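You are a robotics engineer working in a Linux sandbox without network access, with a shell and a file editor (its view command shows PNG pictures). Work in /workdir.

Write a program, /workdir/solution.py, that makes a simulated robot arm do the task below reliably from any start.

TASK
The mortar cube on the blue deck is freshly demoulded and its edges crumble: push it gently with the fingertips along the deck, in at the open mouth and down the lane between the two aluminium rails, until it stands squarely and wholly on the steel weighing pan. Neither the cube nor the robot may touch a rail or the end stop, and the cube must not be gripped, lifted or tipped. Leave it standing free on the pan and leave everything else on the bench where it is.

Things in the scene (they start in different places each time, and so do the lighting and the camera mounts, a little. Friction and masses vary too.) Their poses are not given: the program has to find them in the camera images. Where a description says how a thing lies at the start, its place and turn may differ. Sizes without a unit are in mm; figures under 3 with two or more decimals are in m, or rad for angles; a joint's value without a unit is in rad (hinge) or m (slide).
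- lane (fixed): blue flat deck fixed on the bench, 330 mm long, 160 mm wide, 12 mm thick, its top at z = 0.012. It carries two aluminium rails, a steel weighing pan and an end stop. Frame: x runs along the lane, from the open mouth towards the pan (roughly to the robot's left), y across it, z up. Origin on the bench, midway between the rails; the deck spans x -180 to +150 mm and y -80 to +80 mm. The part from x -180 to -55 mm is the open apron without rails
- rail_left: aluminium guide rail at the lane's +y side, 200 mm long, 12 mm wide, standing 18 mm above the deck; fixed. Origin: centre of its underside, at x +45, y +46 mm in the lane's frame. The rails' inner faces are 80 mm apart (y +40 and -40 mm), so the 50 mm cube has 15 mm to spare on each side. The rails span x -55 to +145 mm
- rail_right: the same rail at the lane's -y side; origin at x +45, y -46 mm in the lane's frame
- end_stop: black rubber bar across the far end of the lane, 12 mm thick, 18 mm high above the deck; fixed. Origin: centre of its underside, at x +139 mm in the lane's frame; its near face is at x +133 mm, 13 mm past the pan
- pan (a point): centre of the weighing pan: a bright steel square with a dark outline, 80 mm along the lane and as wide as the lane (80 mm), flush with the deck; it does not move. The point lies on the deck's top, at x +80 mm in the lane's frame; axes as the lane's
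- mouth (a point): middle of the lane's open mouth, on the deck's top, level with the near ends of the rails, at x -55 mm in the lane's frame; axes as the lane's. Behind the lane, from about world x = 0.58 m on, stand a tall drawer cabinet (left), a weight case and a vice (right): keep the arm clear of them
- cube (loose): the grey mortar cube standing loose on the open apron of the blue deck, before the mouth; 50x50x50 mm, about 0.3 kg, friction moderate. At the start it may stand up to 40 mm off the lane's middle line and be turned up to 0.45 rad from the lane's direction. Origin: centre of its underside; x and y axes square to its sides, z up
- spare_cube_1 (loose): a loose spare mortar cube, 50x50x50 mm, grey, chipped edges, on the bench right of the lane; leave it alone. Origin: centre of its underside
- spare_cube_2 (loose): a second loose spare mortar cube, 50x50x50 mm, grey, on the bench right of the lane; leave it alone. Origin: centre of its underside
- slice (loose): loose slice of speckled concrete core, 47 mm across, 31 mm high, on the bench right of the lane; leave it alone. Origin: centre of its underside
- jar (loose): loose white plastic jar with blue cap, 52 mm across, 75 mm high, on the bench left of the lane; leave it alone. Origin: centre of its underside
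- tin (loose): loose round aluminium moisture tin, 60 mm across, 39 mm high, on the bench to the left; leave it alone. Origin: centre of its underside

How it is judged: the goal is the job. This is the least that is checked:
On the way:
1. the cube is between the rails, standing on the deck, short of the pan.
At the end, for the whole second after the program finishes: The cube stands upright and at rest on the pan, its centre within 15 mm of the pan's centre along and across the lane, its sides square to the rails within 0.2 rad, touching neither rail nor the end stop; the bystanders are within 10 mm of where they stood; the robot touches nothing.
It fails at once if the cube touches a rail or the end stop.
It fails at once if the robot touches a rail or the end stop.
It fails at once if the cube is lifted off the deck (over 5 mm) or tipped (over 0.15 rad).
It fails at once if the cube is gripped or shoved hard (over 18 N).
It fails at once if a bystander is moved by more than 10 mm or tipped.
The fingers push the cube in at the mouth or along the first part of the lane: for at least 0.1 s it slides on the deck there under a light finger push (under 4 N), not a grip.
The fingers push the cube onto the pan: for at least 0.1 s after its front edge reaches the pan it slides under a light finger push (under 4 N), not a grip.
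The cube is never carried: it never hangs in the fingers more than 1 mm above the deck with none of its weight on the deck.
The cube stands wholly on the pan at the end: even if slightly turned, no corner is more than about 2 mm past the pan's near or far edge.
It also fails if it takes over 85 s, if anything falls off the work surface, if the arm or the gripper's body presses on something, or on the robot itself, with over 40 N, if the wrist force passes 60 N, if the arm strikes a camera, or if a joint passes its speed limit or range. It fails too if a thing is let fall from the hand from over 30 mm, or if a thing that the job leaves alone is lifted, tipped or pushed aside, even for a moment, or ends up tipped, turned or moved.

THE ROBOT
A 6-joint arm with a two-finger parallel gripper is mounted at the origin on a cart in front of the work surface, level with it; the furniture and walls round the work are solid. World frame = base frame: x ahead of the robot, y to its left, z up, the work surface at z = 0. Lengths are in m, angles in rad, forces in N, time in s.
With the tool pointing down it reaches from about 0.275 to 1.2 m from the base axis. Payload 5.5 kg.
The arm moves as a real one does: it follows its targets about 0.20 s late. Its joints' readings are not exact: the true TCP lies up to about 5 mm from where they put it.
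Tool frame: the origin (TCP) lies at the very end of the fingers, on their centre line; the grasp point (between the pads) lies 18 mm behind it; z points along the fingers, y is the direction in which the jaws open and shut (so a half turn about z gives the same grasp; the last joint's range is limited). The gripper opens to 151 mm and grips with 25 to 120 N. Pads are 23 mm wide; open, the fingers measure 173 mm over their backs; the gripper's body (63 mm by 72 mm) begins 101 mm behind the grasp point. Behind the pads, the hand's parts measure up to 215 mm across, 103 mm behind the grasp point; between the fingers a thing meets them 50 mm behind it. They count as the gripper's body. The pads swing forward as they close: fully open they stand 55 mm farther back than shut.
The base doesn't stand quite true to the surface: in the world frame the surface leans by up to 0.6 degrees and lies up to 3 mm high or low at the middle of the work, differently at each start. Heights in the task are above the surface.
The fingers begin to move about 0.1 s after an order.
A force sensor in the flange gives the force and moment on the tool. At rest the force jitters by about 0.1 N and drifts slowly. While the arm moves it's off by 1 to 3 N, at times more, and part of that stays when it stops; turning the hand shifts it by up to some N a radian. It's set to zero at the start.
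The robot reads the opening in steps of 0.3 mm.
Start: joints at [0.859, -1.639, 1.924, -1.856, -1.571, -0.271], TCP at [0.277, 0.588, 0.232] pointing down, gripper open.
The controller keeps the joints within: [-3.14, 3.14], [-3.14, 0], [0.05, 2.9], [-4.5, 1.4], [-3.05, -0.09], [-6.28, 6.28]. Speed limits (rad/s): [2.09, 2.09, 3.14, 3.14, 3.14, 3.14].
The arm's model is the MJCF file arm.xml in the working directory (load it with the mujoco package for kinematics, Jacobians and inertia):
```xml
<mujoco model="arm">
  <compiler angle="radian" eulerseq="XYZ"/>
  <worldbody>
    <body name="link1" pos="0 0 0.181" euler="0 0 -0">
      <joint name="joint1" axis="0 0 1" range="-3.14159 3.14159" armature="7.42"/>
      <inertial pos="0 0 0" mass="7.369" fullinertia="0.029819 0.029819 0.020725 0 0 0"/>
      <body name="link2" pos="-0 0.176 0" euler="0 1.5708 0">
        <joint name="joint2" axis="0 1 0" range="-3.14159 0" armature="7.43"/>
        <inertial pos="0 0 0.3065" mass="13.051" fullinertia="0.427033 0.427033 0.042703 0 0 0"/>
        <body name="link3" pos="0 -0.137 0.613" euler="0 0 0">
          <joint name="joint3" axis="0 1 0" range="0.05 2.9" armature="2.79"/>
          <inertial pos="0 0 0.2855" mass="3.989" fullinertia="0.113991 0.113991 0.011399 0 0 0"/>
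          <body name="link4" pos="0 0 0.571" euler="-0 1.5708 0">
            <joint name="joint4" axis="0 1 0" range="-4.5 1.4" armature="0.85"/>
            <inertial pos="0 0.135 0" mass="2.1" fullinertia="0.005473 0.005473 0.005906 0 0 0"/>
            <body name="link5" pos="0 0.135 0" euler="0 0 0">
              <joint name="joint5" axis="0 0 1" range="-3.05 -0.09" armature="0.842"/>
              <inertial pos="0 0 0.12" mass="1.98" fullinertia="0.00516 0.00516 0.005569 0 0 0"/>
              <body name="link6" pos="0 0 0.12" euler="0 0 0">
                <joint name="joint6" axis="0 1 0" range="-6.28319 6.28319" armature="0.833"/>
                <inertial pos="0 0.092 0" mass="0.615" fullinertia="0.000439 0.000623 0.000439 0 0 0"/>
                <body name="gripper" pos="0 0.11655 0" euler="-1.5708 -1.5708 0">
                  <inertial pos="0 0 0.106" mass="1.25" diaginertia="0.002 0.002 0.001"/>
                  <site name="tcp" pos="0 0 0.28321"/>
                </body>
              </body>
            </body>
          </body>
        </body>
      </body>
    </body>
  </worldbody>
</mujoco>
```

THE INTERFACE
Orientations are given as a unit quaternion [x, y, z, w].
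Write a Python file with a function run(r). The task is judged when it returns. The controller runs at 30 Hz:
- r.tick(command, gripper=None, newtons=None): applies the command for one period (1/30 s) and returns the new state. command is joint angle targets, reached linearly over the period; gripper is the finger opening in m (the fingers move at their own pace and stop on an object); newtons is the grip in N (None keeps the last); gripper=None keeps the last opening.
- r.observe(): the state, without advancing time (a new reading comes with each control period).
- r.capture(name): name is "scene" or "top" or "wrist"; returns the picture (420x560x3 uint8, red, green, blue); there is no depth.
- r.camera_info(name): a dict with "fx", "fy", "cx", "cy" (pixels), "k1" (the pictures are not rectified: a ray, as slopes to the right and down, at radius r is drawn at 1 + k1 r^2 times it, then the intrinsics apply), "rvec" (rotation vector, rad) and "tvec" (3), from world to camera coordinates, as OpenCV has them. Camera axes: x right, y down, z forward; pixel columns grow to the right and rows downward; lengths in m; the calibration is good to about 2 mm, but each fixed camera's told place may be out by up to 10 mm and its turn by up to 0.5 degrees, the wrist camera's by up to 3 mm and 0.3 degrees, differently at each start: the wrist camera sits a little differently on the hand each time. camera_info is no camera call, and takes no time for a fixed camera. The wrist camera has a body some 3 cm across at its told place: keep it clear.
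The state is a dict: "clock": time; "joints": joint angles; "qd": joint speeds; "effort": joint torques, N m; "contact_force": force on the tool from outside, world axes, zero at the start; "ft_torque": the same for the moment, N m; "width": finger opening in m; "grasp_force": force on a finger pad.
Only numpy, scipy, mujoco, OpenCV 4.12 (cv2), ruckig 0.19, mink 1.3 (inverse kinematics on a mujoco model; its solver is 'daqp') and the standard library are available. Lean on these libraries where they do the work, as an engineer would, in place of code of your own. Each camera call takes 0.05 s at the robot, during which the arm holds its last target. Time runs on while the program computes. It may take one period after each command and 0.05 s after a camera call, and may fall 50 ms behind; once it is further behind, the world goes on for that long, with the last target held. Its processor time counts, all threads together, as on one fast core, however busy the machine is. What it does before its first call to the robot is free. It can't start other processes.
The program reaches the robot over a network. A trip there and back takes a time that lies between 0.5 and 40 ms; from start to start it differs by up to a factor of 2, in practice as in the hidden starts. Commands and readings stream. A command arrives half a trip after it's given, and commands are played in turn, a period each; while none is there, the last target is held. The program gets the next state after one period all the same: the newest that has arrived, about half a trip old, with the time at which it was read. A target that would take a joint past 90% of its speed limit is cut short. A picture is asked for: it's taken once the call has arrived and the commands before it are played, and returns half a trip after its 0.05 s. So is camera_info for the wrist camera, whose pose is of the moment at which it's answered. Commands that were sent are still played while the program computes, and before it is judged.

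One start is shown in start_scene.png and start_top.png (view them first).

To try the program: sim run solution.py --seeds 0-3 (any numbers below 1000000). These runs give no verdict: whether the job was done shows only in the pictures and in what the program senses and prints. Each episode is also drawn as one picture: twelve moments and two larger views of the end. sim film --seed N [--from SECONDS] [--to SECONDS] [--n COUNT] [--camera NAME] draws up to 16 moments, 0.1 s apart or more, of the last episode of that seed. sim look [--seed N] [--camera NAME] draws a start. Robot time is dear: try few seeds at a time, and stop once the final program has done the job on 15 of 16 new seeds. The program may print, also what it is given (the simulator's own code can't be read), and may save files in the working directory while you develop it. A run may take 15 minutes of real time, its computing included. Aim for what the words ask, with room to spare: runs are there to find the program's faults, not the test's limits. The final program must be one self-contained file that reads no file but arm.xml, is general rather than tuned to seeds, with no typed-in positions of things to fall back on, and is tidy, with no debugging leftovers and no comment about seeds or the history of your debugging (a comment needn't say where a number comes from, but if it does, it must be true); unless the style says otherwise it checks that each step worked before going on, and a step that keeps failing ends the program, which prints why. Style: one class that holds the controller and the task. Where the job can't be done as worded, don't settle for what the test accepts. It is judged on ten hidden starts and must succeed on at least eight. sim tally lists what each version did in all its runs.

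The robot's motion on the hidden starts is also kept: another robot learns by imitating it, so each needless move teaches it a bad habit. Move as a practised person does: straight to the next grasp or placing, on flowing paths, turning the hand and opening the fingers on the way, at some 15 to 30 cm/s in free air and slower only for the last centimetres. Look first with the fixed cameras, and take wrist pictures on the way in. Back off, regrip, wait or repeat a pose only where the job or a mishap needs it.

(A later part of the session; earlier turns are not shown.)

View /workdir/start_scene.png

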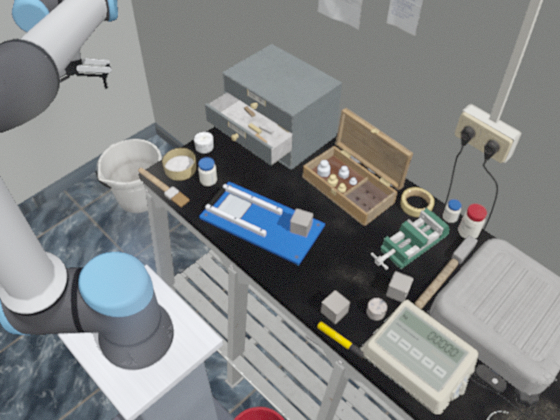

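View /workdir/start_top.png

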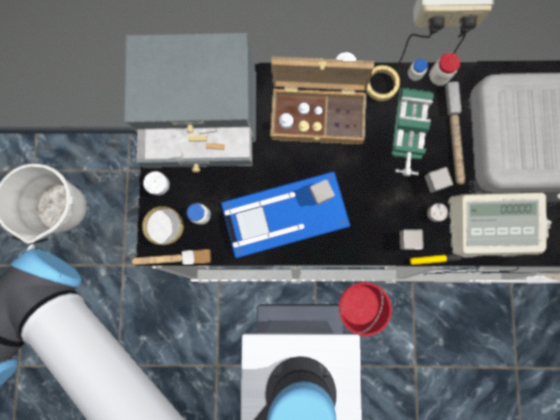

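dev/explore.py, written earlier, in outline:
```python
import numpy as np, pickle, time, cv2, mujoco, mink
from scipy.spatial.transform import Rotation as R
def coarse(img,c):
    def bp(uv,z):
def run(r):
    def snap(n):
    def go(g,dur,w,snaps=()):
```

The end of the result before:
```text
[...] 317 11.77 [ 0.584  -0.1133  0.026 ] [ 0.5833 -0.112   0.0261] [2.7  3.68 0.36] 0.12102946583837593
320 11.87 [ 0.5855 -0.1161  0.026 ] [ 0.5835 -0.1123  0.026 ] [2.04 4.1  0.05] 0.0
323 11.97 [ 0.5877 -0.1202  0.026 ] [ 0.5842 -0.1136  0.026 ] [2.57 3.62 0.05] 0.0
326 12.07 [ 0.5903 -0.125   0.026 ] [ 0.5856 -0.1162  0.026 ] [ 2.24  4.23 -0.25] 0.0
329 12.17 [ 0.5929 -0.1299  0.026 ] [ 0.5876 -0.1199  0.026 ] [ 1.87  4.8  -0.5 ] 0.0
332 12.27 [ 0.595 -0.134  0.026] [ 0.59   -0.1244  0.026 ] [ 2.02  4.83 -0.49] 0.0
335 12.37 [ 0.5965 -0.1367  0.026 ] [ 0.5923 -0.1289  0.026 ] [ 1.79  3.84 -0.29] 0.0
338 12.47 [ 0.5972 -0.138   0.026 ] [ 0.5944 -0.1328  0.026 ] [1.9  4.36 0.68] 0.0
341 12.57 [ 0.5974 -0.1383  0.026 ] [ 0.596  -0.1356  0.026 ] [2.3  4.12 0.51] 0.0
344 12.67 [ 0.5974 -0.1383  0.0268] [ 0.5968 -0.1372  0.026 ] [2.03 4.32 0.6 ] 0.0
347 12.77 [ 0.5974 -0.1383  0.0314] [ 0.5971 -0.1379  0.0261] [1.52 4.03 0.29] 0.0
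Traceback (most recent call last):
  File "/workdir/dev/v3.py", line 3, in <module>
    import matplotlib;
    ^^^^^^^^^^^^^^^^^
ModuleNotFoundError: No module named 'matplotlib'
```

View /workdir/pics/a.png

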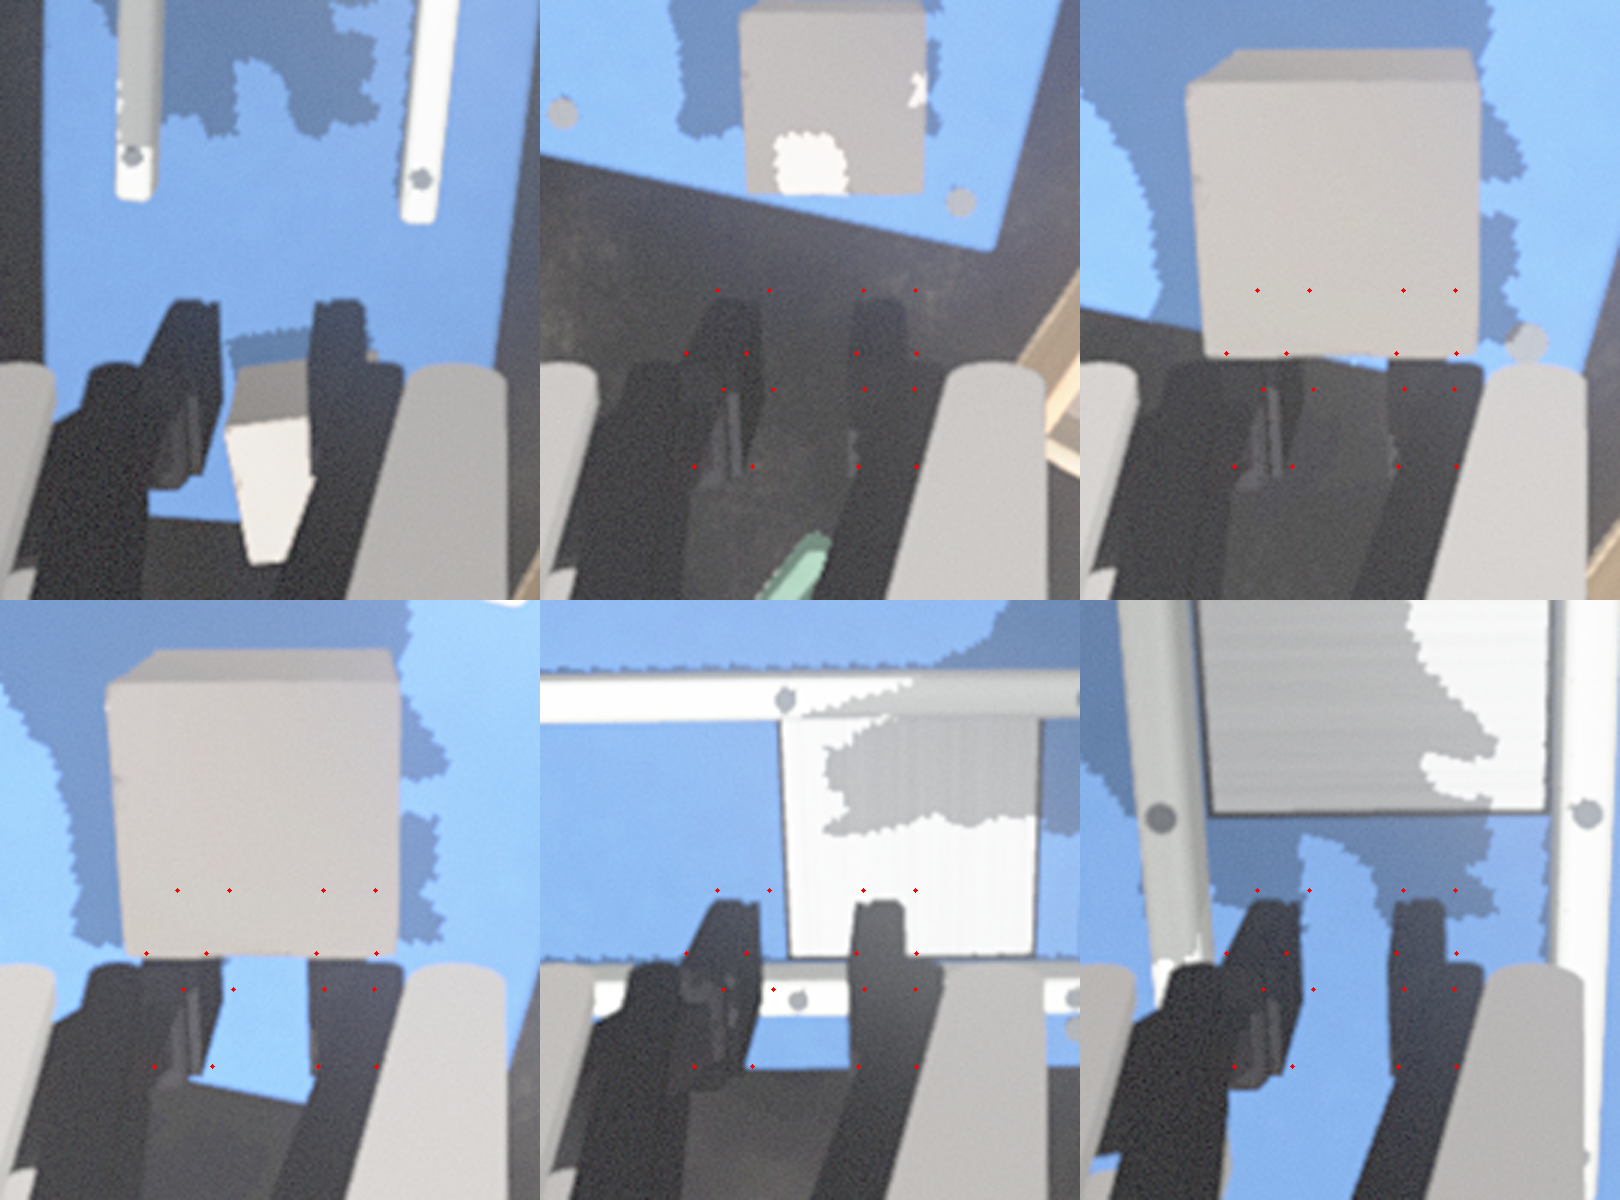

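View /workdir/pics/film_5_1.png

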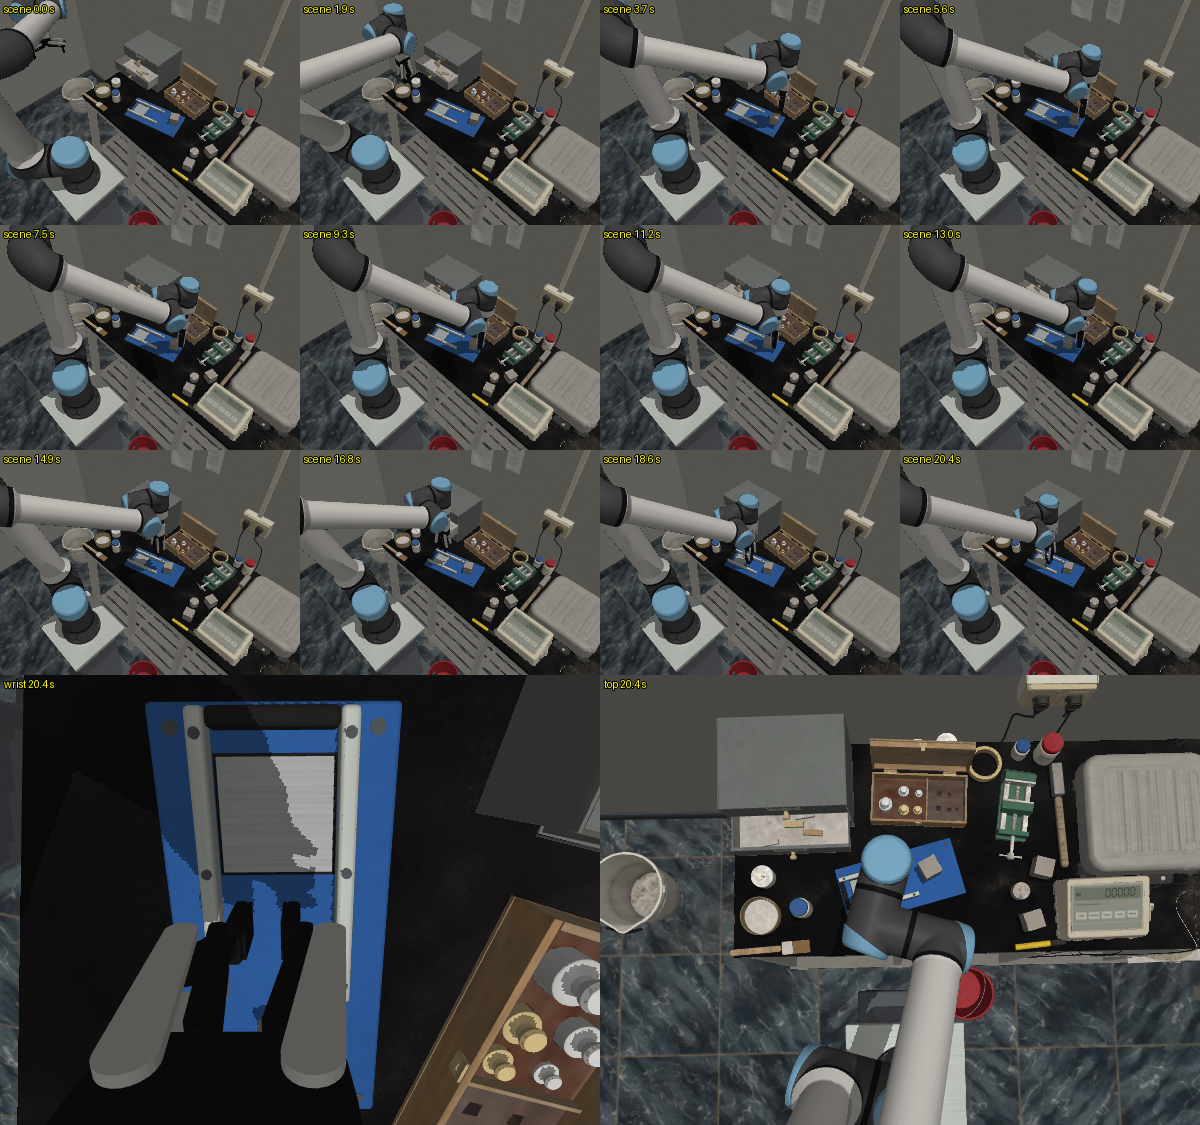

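```bash
cd /workdir; cat > dev/fit.py <<'E'
import pickle,cv2,numpy as np,mujoco,time,itertools
from scipy.spatial.transform import Rotation as R
from scipy.optimize import least_squares
from scipy.ndimage import map_coordinates
import sys; sys.path.insert(0,'dev')
from explore import coarse
L=pickle.load(open('data/explore.pkl','rb'))
m=mujoco.MjModel.from_xml_path('arm.xml');d=mujoco.MjData(m)
def fk(q):
    d.qpos[:]=q;mujoco.mj_kinematics(m,d);T=np.eye(4);T[:3,:3]=d.site_xmat[0].reshape(3,3);T[:3,3]=d.site_xpos[0];return T
def se3(p):
    T=np.eye(4);T[:3,:3]=R.from_euler('xyz',p[3:]).as_matrix();T[:3,3]=p[:3];return T
def tf(T,P):return P@T[:3,:3].T+T[:3,3]
def proj(c,P):
    n=P[...,:2]/P[...,2:];return n*(1+c['k1']*(n**2).sum(-1,keepdims=True))*[c['fx'],c['fy']]+[c['cx'],c['cy']]
def outline(lo,hi,eye,step):
    lo,hi=np.array(lo),np.array(hi);P=[];D=[];C=[]
    for a in range(3):
        b,c=(a+1)%3,(a+2)%3
        for sb,sc in itertools.product((0,1),repeat=2):
            fb=eye[b]>hi[b] if sb else eye[b]<lo[b];fc=eye[c]>hi[c] if sc else eye[c]<lo[c]
            if fb!=fc:
                for t in np.arange(lo[a]+.004,hi[a]-.0039,step):
                    p=np.zeros(3);p[a]=t;p[b]=(lo,hi)[sb][b];p[c]=(lo,hi)[sc][c];P.append(p);D.append(np.eye(3)[a]);q=(lo+hi)/2;q[a]=t;C.append(q)
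    return np.array(P),np.array(D),np.array(C)
def match(img,c,T,P,D,C,sign,reach,vmax):
    u=proj(c,tf(T,P));t=proj(c,tf(T,P+1e-3*D))-u;n=t[:,::-1]*[1,-1];n/=np.linalg.norm(n,axis=1)[:,None]
    n*=np.sign(((proj(c,tf(T,C))-u)*n).sum(1))[:,None]*sign
    s=np.arange(-reach-3,reach+3.1,.5);uv=(u[:,None]+s[None,:,None]*n[:,None]).astype(np.float32)
    pr=cv2.remap(img.astype(np.float32),uv,None,cv2.INTER_LINEAR)
    b=pr[...,2]-pr[...,0];ch=b/(pr[...,2]+40)
    g=b[:,8:-4]-b[:,4:-8];ok=(ch[:,12:]>.35)&(ch[:,:-12]<.3)
    g=g*ok;k=g.argmax(1);i=np.arange(len(u))
    w=np.clip(g-.6*g.max(1)[:,None],0,None)*(abs(np.arange(g.shape[1])-k[:,None])<5)
    off=(w*s[6:-6]).sum(1)/(w.sum(1)+1e-9)
    good=(g[i,k]>25)&(u[:,0]>5)&(u[:,0]<555)&(u[:,1]>5)&(u[:,1]<vmax)
    return good,u+off[:,None]*n,n
BOX=[((-.18,-.08,0),(.15,.08,.012),1),((-.055,.04,.012),(.145,.052,.03),-1),((-.055,-.052,.012),(.145,-.04,.03),-1)]
def camT(c):
    T=np.eye(4);T[:3,:3]=R.from_rotvec(c['rvec']).as_matrix();T[:3,3]=c['tvec'];return T
def fit(img,c,Tc,lane,cube,vmax,reaches):
    l0=lane.copy();vis=cv2.resize(img,None,fx=2,fy=2)
    for reach in reaches:
        T=Tc@se3(lane);eye=np.linalg.inv(T)[:3,3];A=[]
        for j,(lo,hi,sg) in enumerate(BOX):
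            P,D,C=outline(lo,hi,eye,.004);g,u,n=match(img,c,T,P,D,C,sg,reach,vmax);A.append((P[g],u[g],n[g],np.full(g.sum(),j)))
        P,u,n,J=map(np.concatenate,zip(*A))
        f=lambda p:np.r_[((proj(c,tf(Tc@se3(p),P))-u)*n).sum(1),(p-l0)/[.01,.01,.004,.002,.002,.03]]
        s=least_squares(f,lane,loss='cauchy',f_scale=max(.7,reach/5),x_scale=.01);lane=s.x
    res=s.fun[:-6]
    for p,e in zip(u,res):cv2.circle(vis,tuple((p*2+.5).round().astype(int)),1,(0,255,0) if abs(e)<1 else (255,0,0),-1)
    print('  lane',lane.round(4),[(int((J==j).sum()),res[J==j].mean().round(2),res[J==j].std().round(2)) for j in range(3) if (J==j).any()])
    T=Tc@se3(lane);cT=lambda p:se3([p[0],p[1],.012,0,0,p[2]])
    for reach in (10,5,3):
        eye=np.linalg.inv(T@cT(cube))[:3,3]
        P,D,C=outline((-.025,-.025,0),(.025,.025,.05),eye,.002);g,u,n=match(img,c,T@cT(cube),P,D,C,-1,reach,vmax);P,u,n=P[g],u[g],n[g]
        if len(P)<5:return lane,cube,vis
        s=least_squares(lambda p:((proj(c,tf(T@cT(p),P))-u)*n).sum(1),cube,loss='cauchy',f_scale=.7,x_scale=[.01,.01,.3]);cube=s.x
    for p,e in zip(u,s.fun):cv2.circle(vis,tuple((p*2+.5).round().astype(int)),1,(255,255,0) if abs(e)<1 else (255,0,0),-1)
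    print('  cube',cube.round(4),len(P),s.fun.mean().round(2),s.fun.std().round(2))
    return lane,cube,vis
p=L['pics'][0];o,a,cu,_=coarse(p[1],p[2]);lane=np.r_[o,0,0,0,a];print(lane,cu)
lane0,cu0,v=fit(p[1],p[2],camT(p[2]),lane,cu,420,(4,2))
W=[p for p in L['pics'] if p[0]=='wrist'];V={}
HE=camT(W[3][2])@fk(W[3][5]['joints']);print(HE)
lane=lane0;cu=cu0
for i in (3,5,6,7,9,8,0,1,2,4):
    p=W[i];print(i)
    if i==7:cu=cu+[.033,.008,0]
    if i==0:cu=cu0;lane=l3
    Tc=camT(p[2])
    if i in(0,1,2,4):
        a,b=p[3],p[4];u=(b['clock']-.05-a['clock'])/(b['clock']-a['clock']);Th=fk(a['joints']+u*(b['joints']-a['joints']));Tc=HE@np.linalg.inv(Th)
        print('  v',((fk(b['joints'])-fk(a['joints']))[:3,3]/(b['clock']-a['clock'])).round(3))
    l,c2,V[i]=fit(p[1],p[2],Tc,lane,cu,205 if i not in(6,7) else 226,(25,10,4,3))
    if i==3:l3=l
    if i in(3,5,6,7):lane,cu=l,c2;print('  cube in hand',tf(np.linalg.inv(fk(p[5]['joints']))@se3(lane),np.r_[cu[:2],.012]).round(4))
cv2.imwrite('pics/a.png',np.vstack([np.hstack([V[i][:520,200:900] for i in r]) for r in((1,3),(5,6),(7,9))])[...,::-1])
E
python dev/fit.py
```

View /workdir/pics/a.png

```text
[0.52222371 0.03149933 0.         0.         0.         1.82553944] [-0.13460757 -0.01825004  0.23561647]
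  lane [ 5.2160e-01  3.2100e-02  6.5000e-03  4.0000e-04 -1.0000e-04  1.8282e+00] [(237, np.float64(0.05), np.float64(0.34)), (83, np.float64(-0.27), np.float64(0.31)), (85, np.float64(-0.13), np.float64(0.4))]
  cube [-0.1354 -0.0193  0.2417] 132 0.1 0.24
[[-6.03910914e-04  9.99999760e-01  3.39179954e-04 -1.89332352e-02]
 [-9.46780777e-01 -4.62596526e-04 -3.21878777e-01  9.95220898e-03]
 [-3.21878543e-01 -5.15515167e-04  9.46780829e-01  2.38797233e-01]
 [ 0.00000000e+00  0.00000000e+00  0.00000000e+00  1.00000000e+00]]
3
  lane [5.2950e-01 1.2100e-02 4.0000e-04 1.1000e-03 3.0000e-04 1.8322e+00] [(116, np.float64(-0.02), np.float64(0.18)), (14, np.float64(0.72), np.float64(0.37)), (24, np.float64(0.21), np.float64(0.62))]
  cube [-0.1355 -0.0197  0.2445] 132 0.22 0.39
  cube in hand [ 0.0381 -0.0006  0.1276]
5
  lane [ 5.2980e-01  1.2300e-02 -0.0000e+00  1.7000e-03  9.0000e-04  1.8314e+00] [(90, np.float64(-0.03), np.float64(0.26)), (8, np.float64(1.25), np.float64(0.48)), (19, np.float64(0.52), np.float64(0.83))]
  cube [-0.1355 -0.0197  0.2396] 127 0.17 0.35
  cube in hand [ 0.0381 -0.0004  0.068 ]
6
  lane [ 5.2980e-01  1.2900e-02 -1.3000e-03  2.6000e-03  9.9000e-03  1.8323e+00] [(71, np.float64(-0.04), np.float64(0.25)), (6, np.float64(1.23), np.float64(0.58)), (15, np.float64(0.59), np.float64(0.78))]
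  cube [-0.1345 -0.0191  0.244 ] 109 0.04 0.47
  cube in hand [ 0.0351 -0.0002  0.0141]
7
  lane [ 5.3020e-01  1.2800e-02 -1.1000e-03  7.0000e-03  9.5000e-03  1.8311e+00] [(61, np.float64(-0.07), np.float64(0.15)), (22, np.float64(1.09), np.float64(1.09)), (33, np.float64(0.52), np.float64(0.78))]
  cube [-0.1003 -0.0107  0.2416] 110 -0.01 0.45
  cube in hand [ 0.035  -0.0005  0.0143]
9
  lane [5.3050e-01 1.3700e-02 2.0000e-04 8.3000e-03 8.8000e-03 1.8311e+00] [(101, np.float64(-0.01), np.float64(0.21)), (41, np.float64(0.34), np.float64(0.84)), (40, np.float64(-0.04), np.float64(0.63))]
8
  lane [ 5.350e-01  1.480e-02  6.000e-04 -2.900e-03  9.400e-03  1.831e+00] [(103, np.float64(-0.01), np.float64(0.18)), (84, np.float64(0.03), np.float64(0.34))]
  cube [-0.1008 -0.0107  0.2599] 61 -0.0 0.39
0
  v [ 0.152 -0.35  -0.043]
  lane [5.3180e-01 1.1000e-02 0.0000e+00 1.1000e-02 3.0000e-04 1.8344e+00] [(99, np.float64(-0.04), np.float64(0.17)), (38, np.float64(0.1), np.float64(0.33)), (41, np.float64(-0.09), np.float64(0.36))]
1
  v [ 0.109 -0.246 -0.03 ]
  lane [ 5.2980e-01  1.2900e-02 -0.0000e+00  1.1400e-02  7.0000e-04  1.8312e+00] [(95, np.float64(-0.07), np.float64(0.17)), (65, np.float64(0.32), np.float64(0.41)), (67, np.float64(-0.12), np.float64(0.25))]
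2
  v [ 0.061 -0.14  -0.018]
  lane [ 5.2980e-01  1.2100e-02 -1.0000e-04  2.2000e-03  4.0000e-04  1.8328e+00] [(94, np.float64(-0.05), np.float64(0.14)), (38, np.float64(0.42), np.float64(0.46)), (46, np.float64(-0.12), np.float64(0.44))]
  cube [-0.1368 -0.0197  0.2263] 80 0.16 0.38
4
  v [-0.     0.    -0.104]
  lane [5.2960e-01 1.2100e-02 1.0000e-04 1.8000e-03 9.0000e-04 1.8321e+00] [(112, np.float64(-0.01), np.float64(0.23)), (11, np.float64(1.02), np.float64(0.39)), (21, np.float64(0.33), np.float64(0.72))]
  cube [-0.1356 -0.0197  0.2437] 132 0.22 0.46
```

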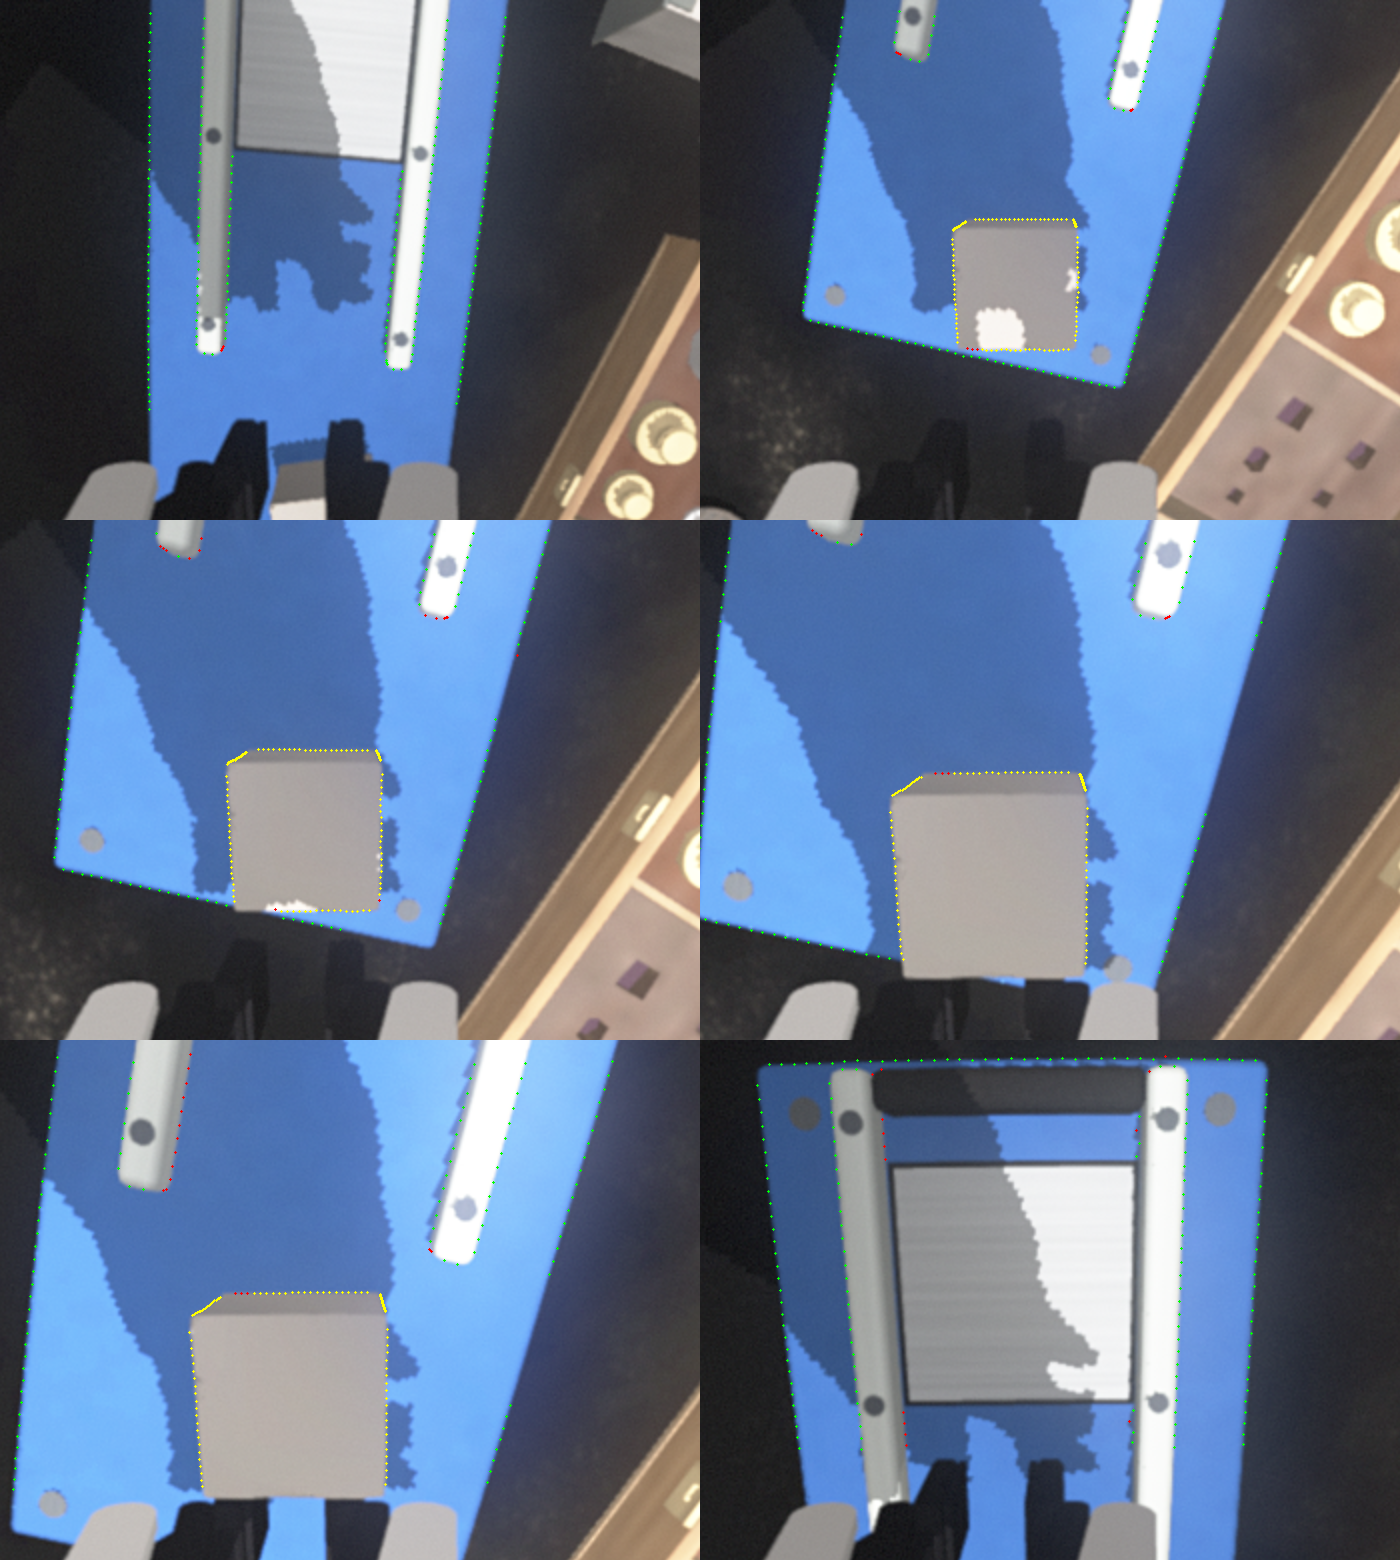

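```bash
cd /workdir; mkdir -p data/look; for s in $(seq 4 35); do p=$(sim look --seed $s --camera top | sed 's/.*picture: //'); mv $p data/look/$s.png; done; python -c "
import cv2,numpy as np
I=[cv2.imread(f'data/look/{s}.png') for s in range(4,36)];print(I[0].shape)
I=[cv2.putText(cv2.resize(i,(560,420))[100:290,160:450].copy(),str(s+4),(5,20),0,.7,(0,255,255),2) for s,i in enumerate(I)]
I+= [I[0]*0]*4
cv2.imwrite('pics/a.png',np.vstack([np.hstack(I[k:k+6]) for k in range(0,36,6)]))"; sim tally
```

View /workdir/pics/a.png

```text
(420, 560, 3)
version 1, dev/grab.py: 4 runs, on seeds 0-3; peak wrist force 0 N, highest fall 0 mm, largest shift of a thing to be left alone 0 mm
version 2, dev/explore.py: 1 runs, on seeds 1; peak wrist force 3 N, highest fall 0 mm, largest shift of a thing to be left alone 0 mm
The program as it stands hasn't run.
```

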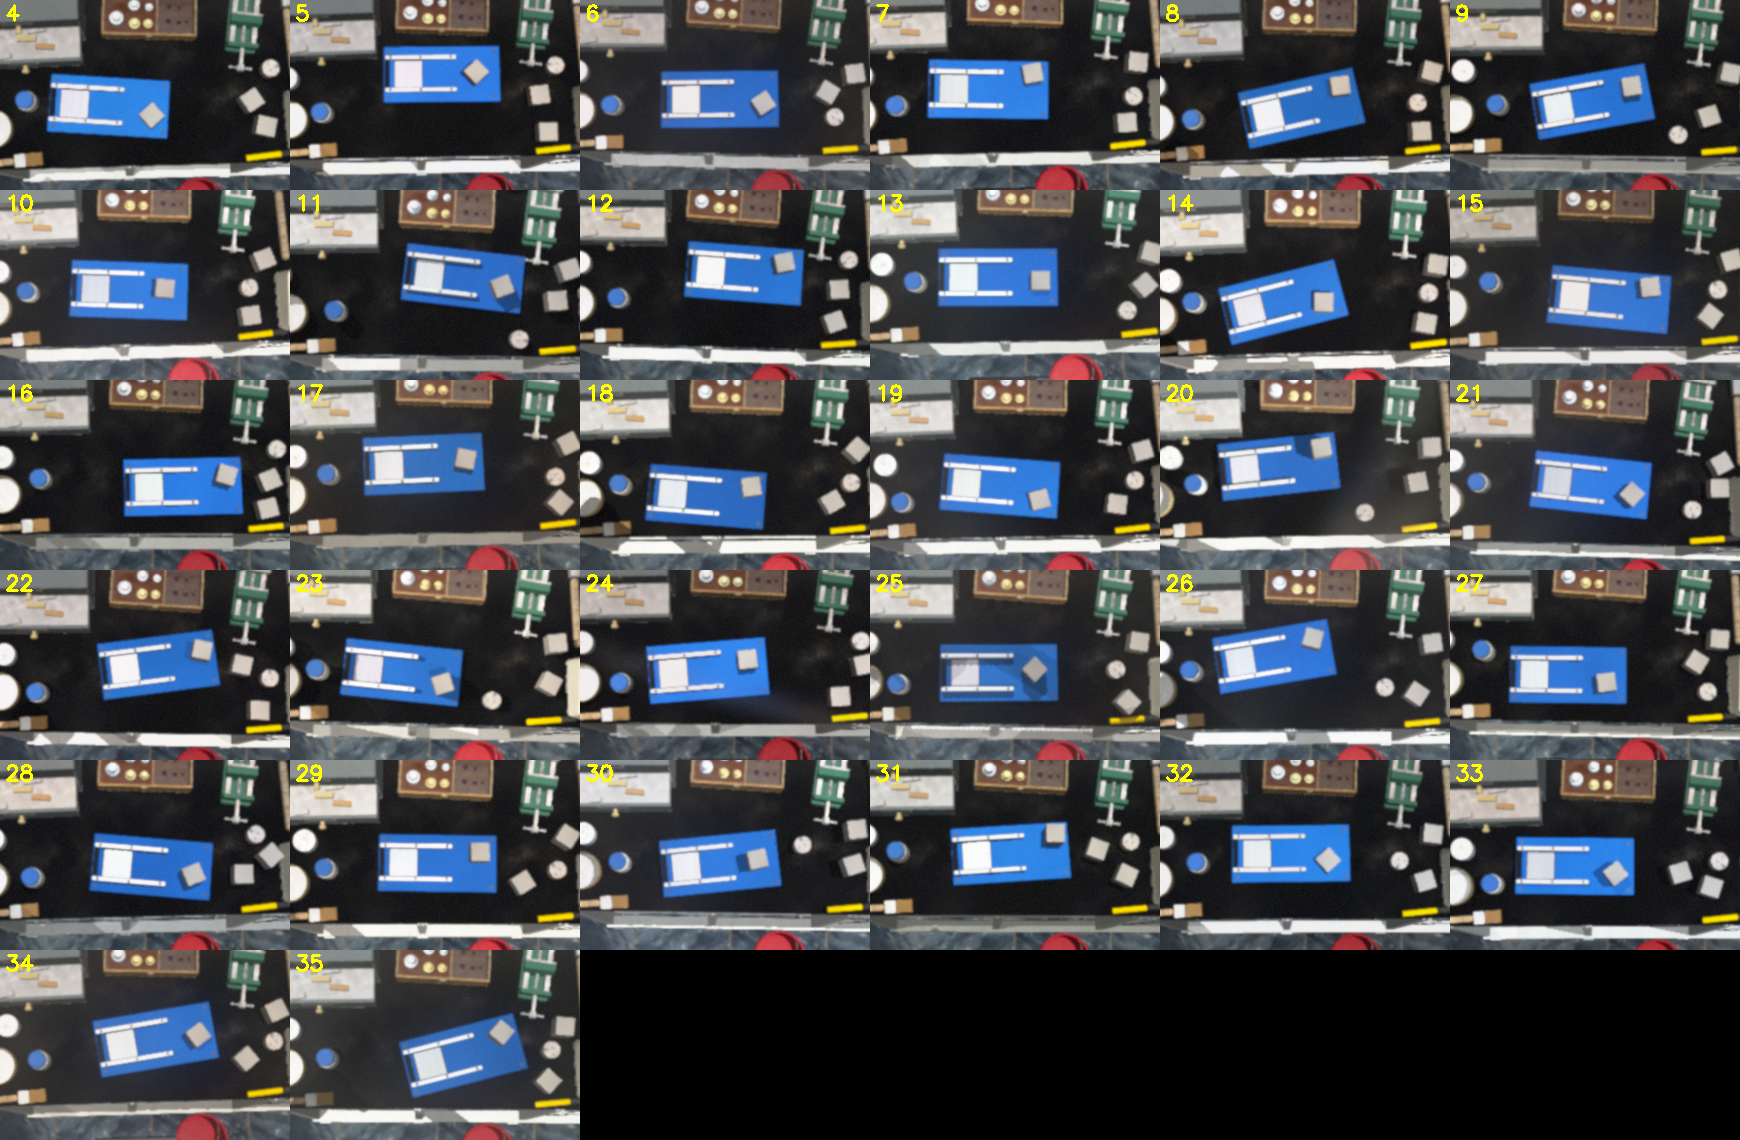

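```bash
cd /workdir; cat > dev/law.py <<'E'
import numpy as np,itertools
from scipy.ndimage import distance_transform_edt as edt
X,Y=np.meshgrid(np.arange(-300,200),np.arange(-200,200),indexing='ij')
M=edt(~((X>=-55)&(abs(Y)>=40)&(abs(Y)<=52)))
t=np.linspace(-25,25,7)[:-1];sq=np.concatenate([(t-25j)*1j**k for k in range(4)]);fp=np.r_[sq,-48+23j,-48-23j,-37+23j,-37-23j]
def roll(x,y,th,l1,k,l2,E=18,U=.5,a=27,c2=1000):
    p=x+1j*y+0*l1;th=th+0*l1;cl=99;ds=3
    for i in range(60):
        yf=p.imag+c2/a*np.sin(th)
        e=np.clip(a*(-yf/l1-th),-E,E);kd=(np.clip(-yf*k,-.5,.5)-th)/l2
        u=np.clip((e-c2*kd)/a,-U,U);ka=(e-a*u)/c2
        p=p+ds*(1+1j*u)*np.exp(1j*(th+ka*ds/2));th=th+ka*ds
        q=p[...,None]+fp*np.exp(1j*th)[...,None]
        cl=np.minimum(cl,M[(q.real+300.5).astype(int),(q.imag+200.5).astype(int)].min(-1))
    return cl
G=np.array(list(itertools.product((6,12,25),(0,.01,.025,.05),(6,12,25)))).T
ys=np.arange(0,41,5);ths=np.arange(-.9,.91,.15)
for U in(.35,.55):
 for x in(-135,-115):
  c=roll(x,ys[:,None,None],ths[None,:,None],*G,U=U)
  print(U,x,ths.round(2));print(c.max(-1).round().astype(int))
  s=(c>=9).sum((0,1));print([(G[:,i],s[i]) for i in np.argsort(-s)[:4]],(c.max(-1)>=9).sum())
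E
python dev/law.py; python - <<'E'
import pickle,glob,cv2,numpy as np
D=pickle.load(open(sorted(glob.glob('/workdir/data/grab*'))[0],'rb'))
cv2.imwrite('/workdir/pics/a.png',np.hstack([cv2.resize(D['top'][0][100:200,350:450],None,fx=6,fy=6),cv2.resize(D['scene'][0][200:300,350:450],None,fx=6,fy=6)])[...,::-1])
E
```

View /workdir/pics/a.png

```text
0.35 -135 [-0.9  -0.75 -0.6  -0.45 -0.3  -0.15  0.    0.15  0.3   0.45  0.6   0.75
  0.9 ]
[[ 8 13 15 15 15 15 15 15 15 15 15 13  8]
 [13 15 15 15 15 15 15 15 15 15 14 10  5]
 [15 15 15 15 15 15 15 15 15 14 12  7  2]
 [15 15 15 15 15 15 15 15 15 13  9  3  0]
 [15 15 15 15 15 15 15 15 14 11  6  1  0]
 [15 15 15 15 15 15 15 14 13  8  3  0  0]
 [15 15 15 15 15 15 14 13 11  5  0  0  0]
 [15 15 15 15 15 15 13 12  8  2  0  0  0]
 [15 15 15 15 15 14 13 11  6  1  0  0  0]]
[(array([6.  , 0.01, 6.  ]), np.int64(88)), (array([ 6.   ,  0.025, 12.   ]), np.int64(88)), (array([6.   , 0.025, 6.   ]), np.int64(88)), (array([6.0e+00, 1.0e-02, 1.2e+01]), np.int64(88))] 88
0.35 -115 [-0.9  -0.75 -0.6  -0.45 -0.3  -0.15  0.    0.15  0.3   0.45  0.6   0.75
  0.9 ]
[[ 0  4  9 14 15 15 15 15 15 14  9  4  0]
 [ 3  8 14 15 15 15 15 15 15 10  5  0  0]
 [ 7 13 15 15 15 15 15 15 12  6  1  0  0]
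 [12 15 15 15 15 15 15 13  8  2  0  0  0]
 [15 15 15 15 15 14 13  9  4  0  0  0  0]
 [15 15 15 14 14 13 10  5  1  0  0  0  0]
 [15 14 14 13 13 11  7  2  0  0  0  0  0]
 [14 14 13 13 12  8  3  0  0  0  0  0  0]
 [14 14 13 12 10  6  1  0  0  0  0  0  0]]
[(array([ 6.,  0., 12.]), np.int64(63)), (array([6.0e+00, 1.0e-02, 2.5e+01]), np.int64(63)), (array([12.,  0., 12.]), np.int64(62)), (array([1.2e+01, 1.0e-02, 2.5e+01]), np.int64(62))] 63
0.55 -135 [-0.9  -0.75 -0.6  -0.45 -0.3  -0.15  0.    0.15  0.3   0.45  0.6   0.75
  0.9 ]
[[13 15 15 15 15 15 15 15 15 15 15 15 13]
 [15 15 15 15 15 15 15 15 15 15 15 14 10]
 [15 15 15 15 15 15 15 15 15 15 14 11  6]
 [15 15 15 15 15 15 15 15 15 14 12  8  3]
 [15 15 15 15 15 15 15 15 15 13  9  5  1]
 [15 15 15 15 15 15 15 15 14 11  6  2  0]
 [15 15 15 15 15 15 15 15 13  8  4  0  0]
 [15 15 15 15 15 15 15 14 10  6  1  0  0]
 [15 15 15 15 15 15 15 13  9  4  0  0  0]]
[(array([6.  , 0.01, 6.  ]), np.int64(95)), (array([ 6.   ,  0.025, 12.   ]), np.int64(95)), (array([6.   , 0.025, 6.   ]), np.int64(95)), (array([6.0e+00, 1.0e-02, 1.2e+01]), np.int64(95))] 95
0.55 -115 [-0.9  -0.75 -0.6  -0.45 -0.3  -0.15  0.    0.15  0.3   0.45  0.6   0.75
  0.9 ]
[[ 2  6 11 15 15 15 15 15 15 15 11  6  2]
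 [ 5 10 14 15 15 15 15 15 15 12  7  2  0]
 [10 14 15 15 15 15 15 15 13  8  3  0  0]
 [14 15 15 15 15 15 15 14  9  4  0  0  0]
 [15 15 15 15 15 15 14 10  5  1  0  0  0]
 [15 15 15 15 15 15 11  6  2  0  0  0  0]
 [15 15 15 15 15 13  8  3  0  0  0  0  0]
 [15 15 15 15 13  9  4  0  0  0  0  0  0]
 [15 15 15 14 11  7  2  0  0  0  0  0  0]]
[(array([6., 0., 6.]), np.int64(66)), (array([6.  , 0.01, 6.  ]), np.int64(66)), (array([6.0e+00, 1.0e-02, 1.2e+01]), np.int64(66)), (array([12.,  0.,  6.]), np.int64(66))] 67
```

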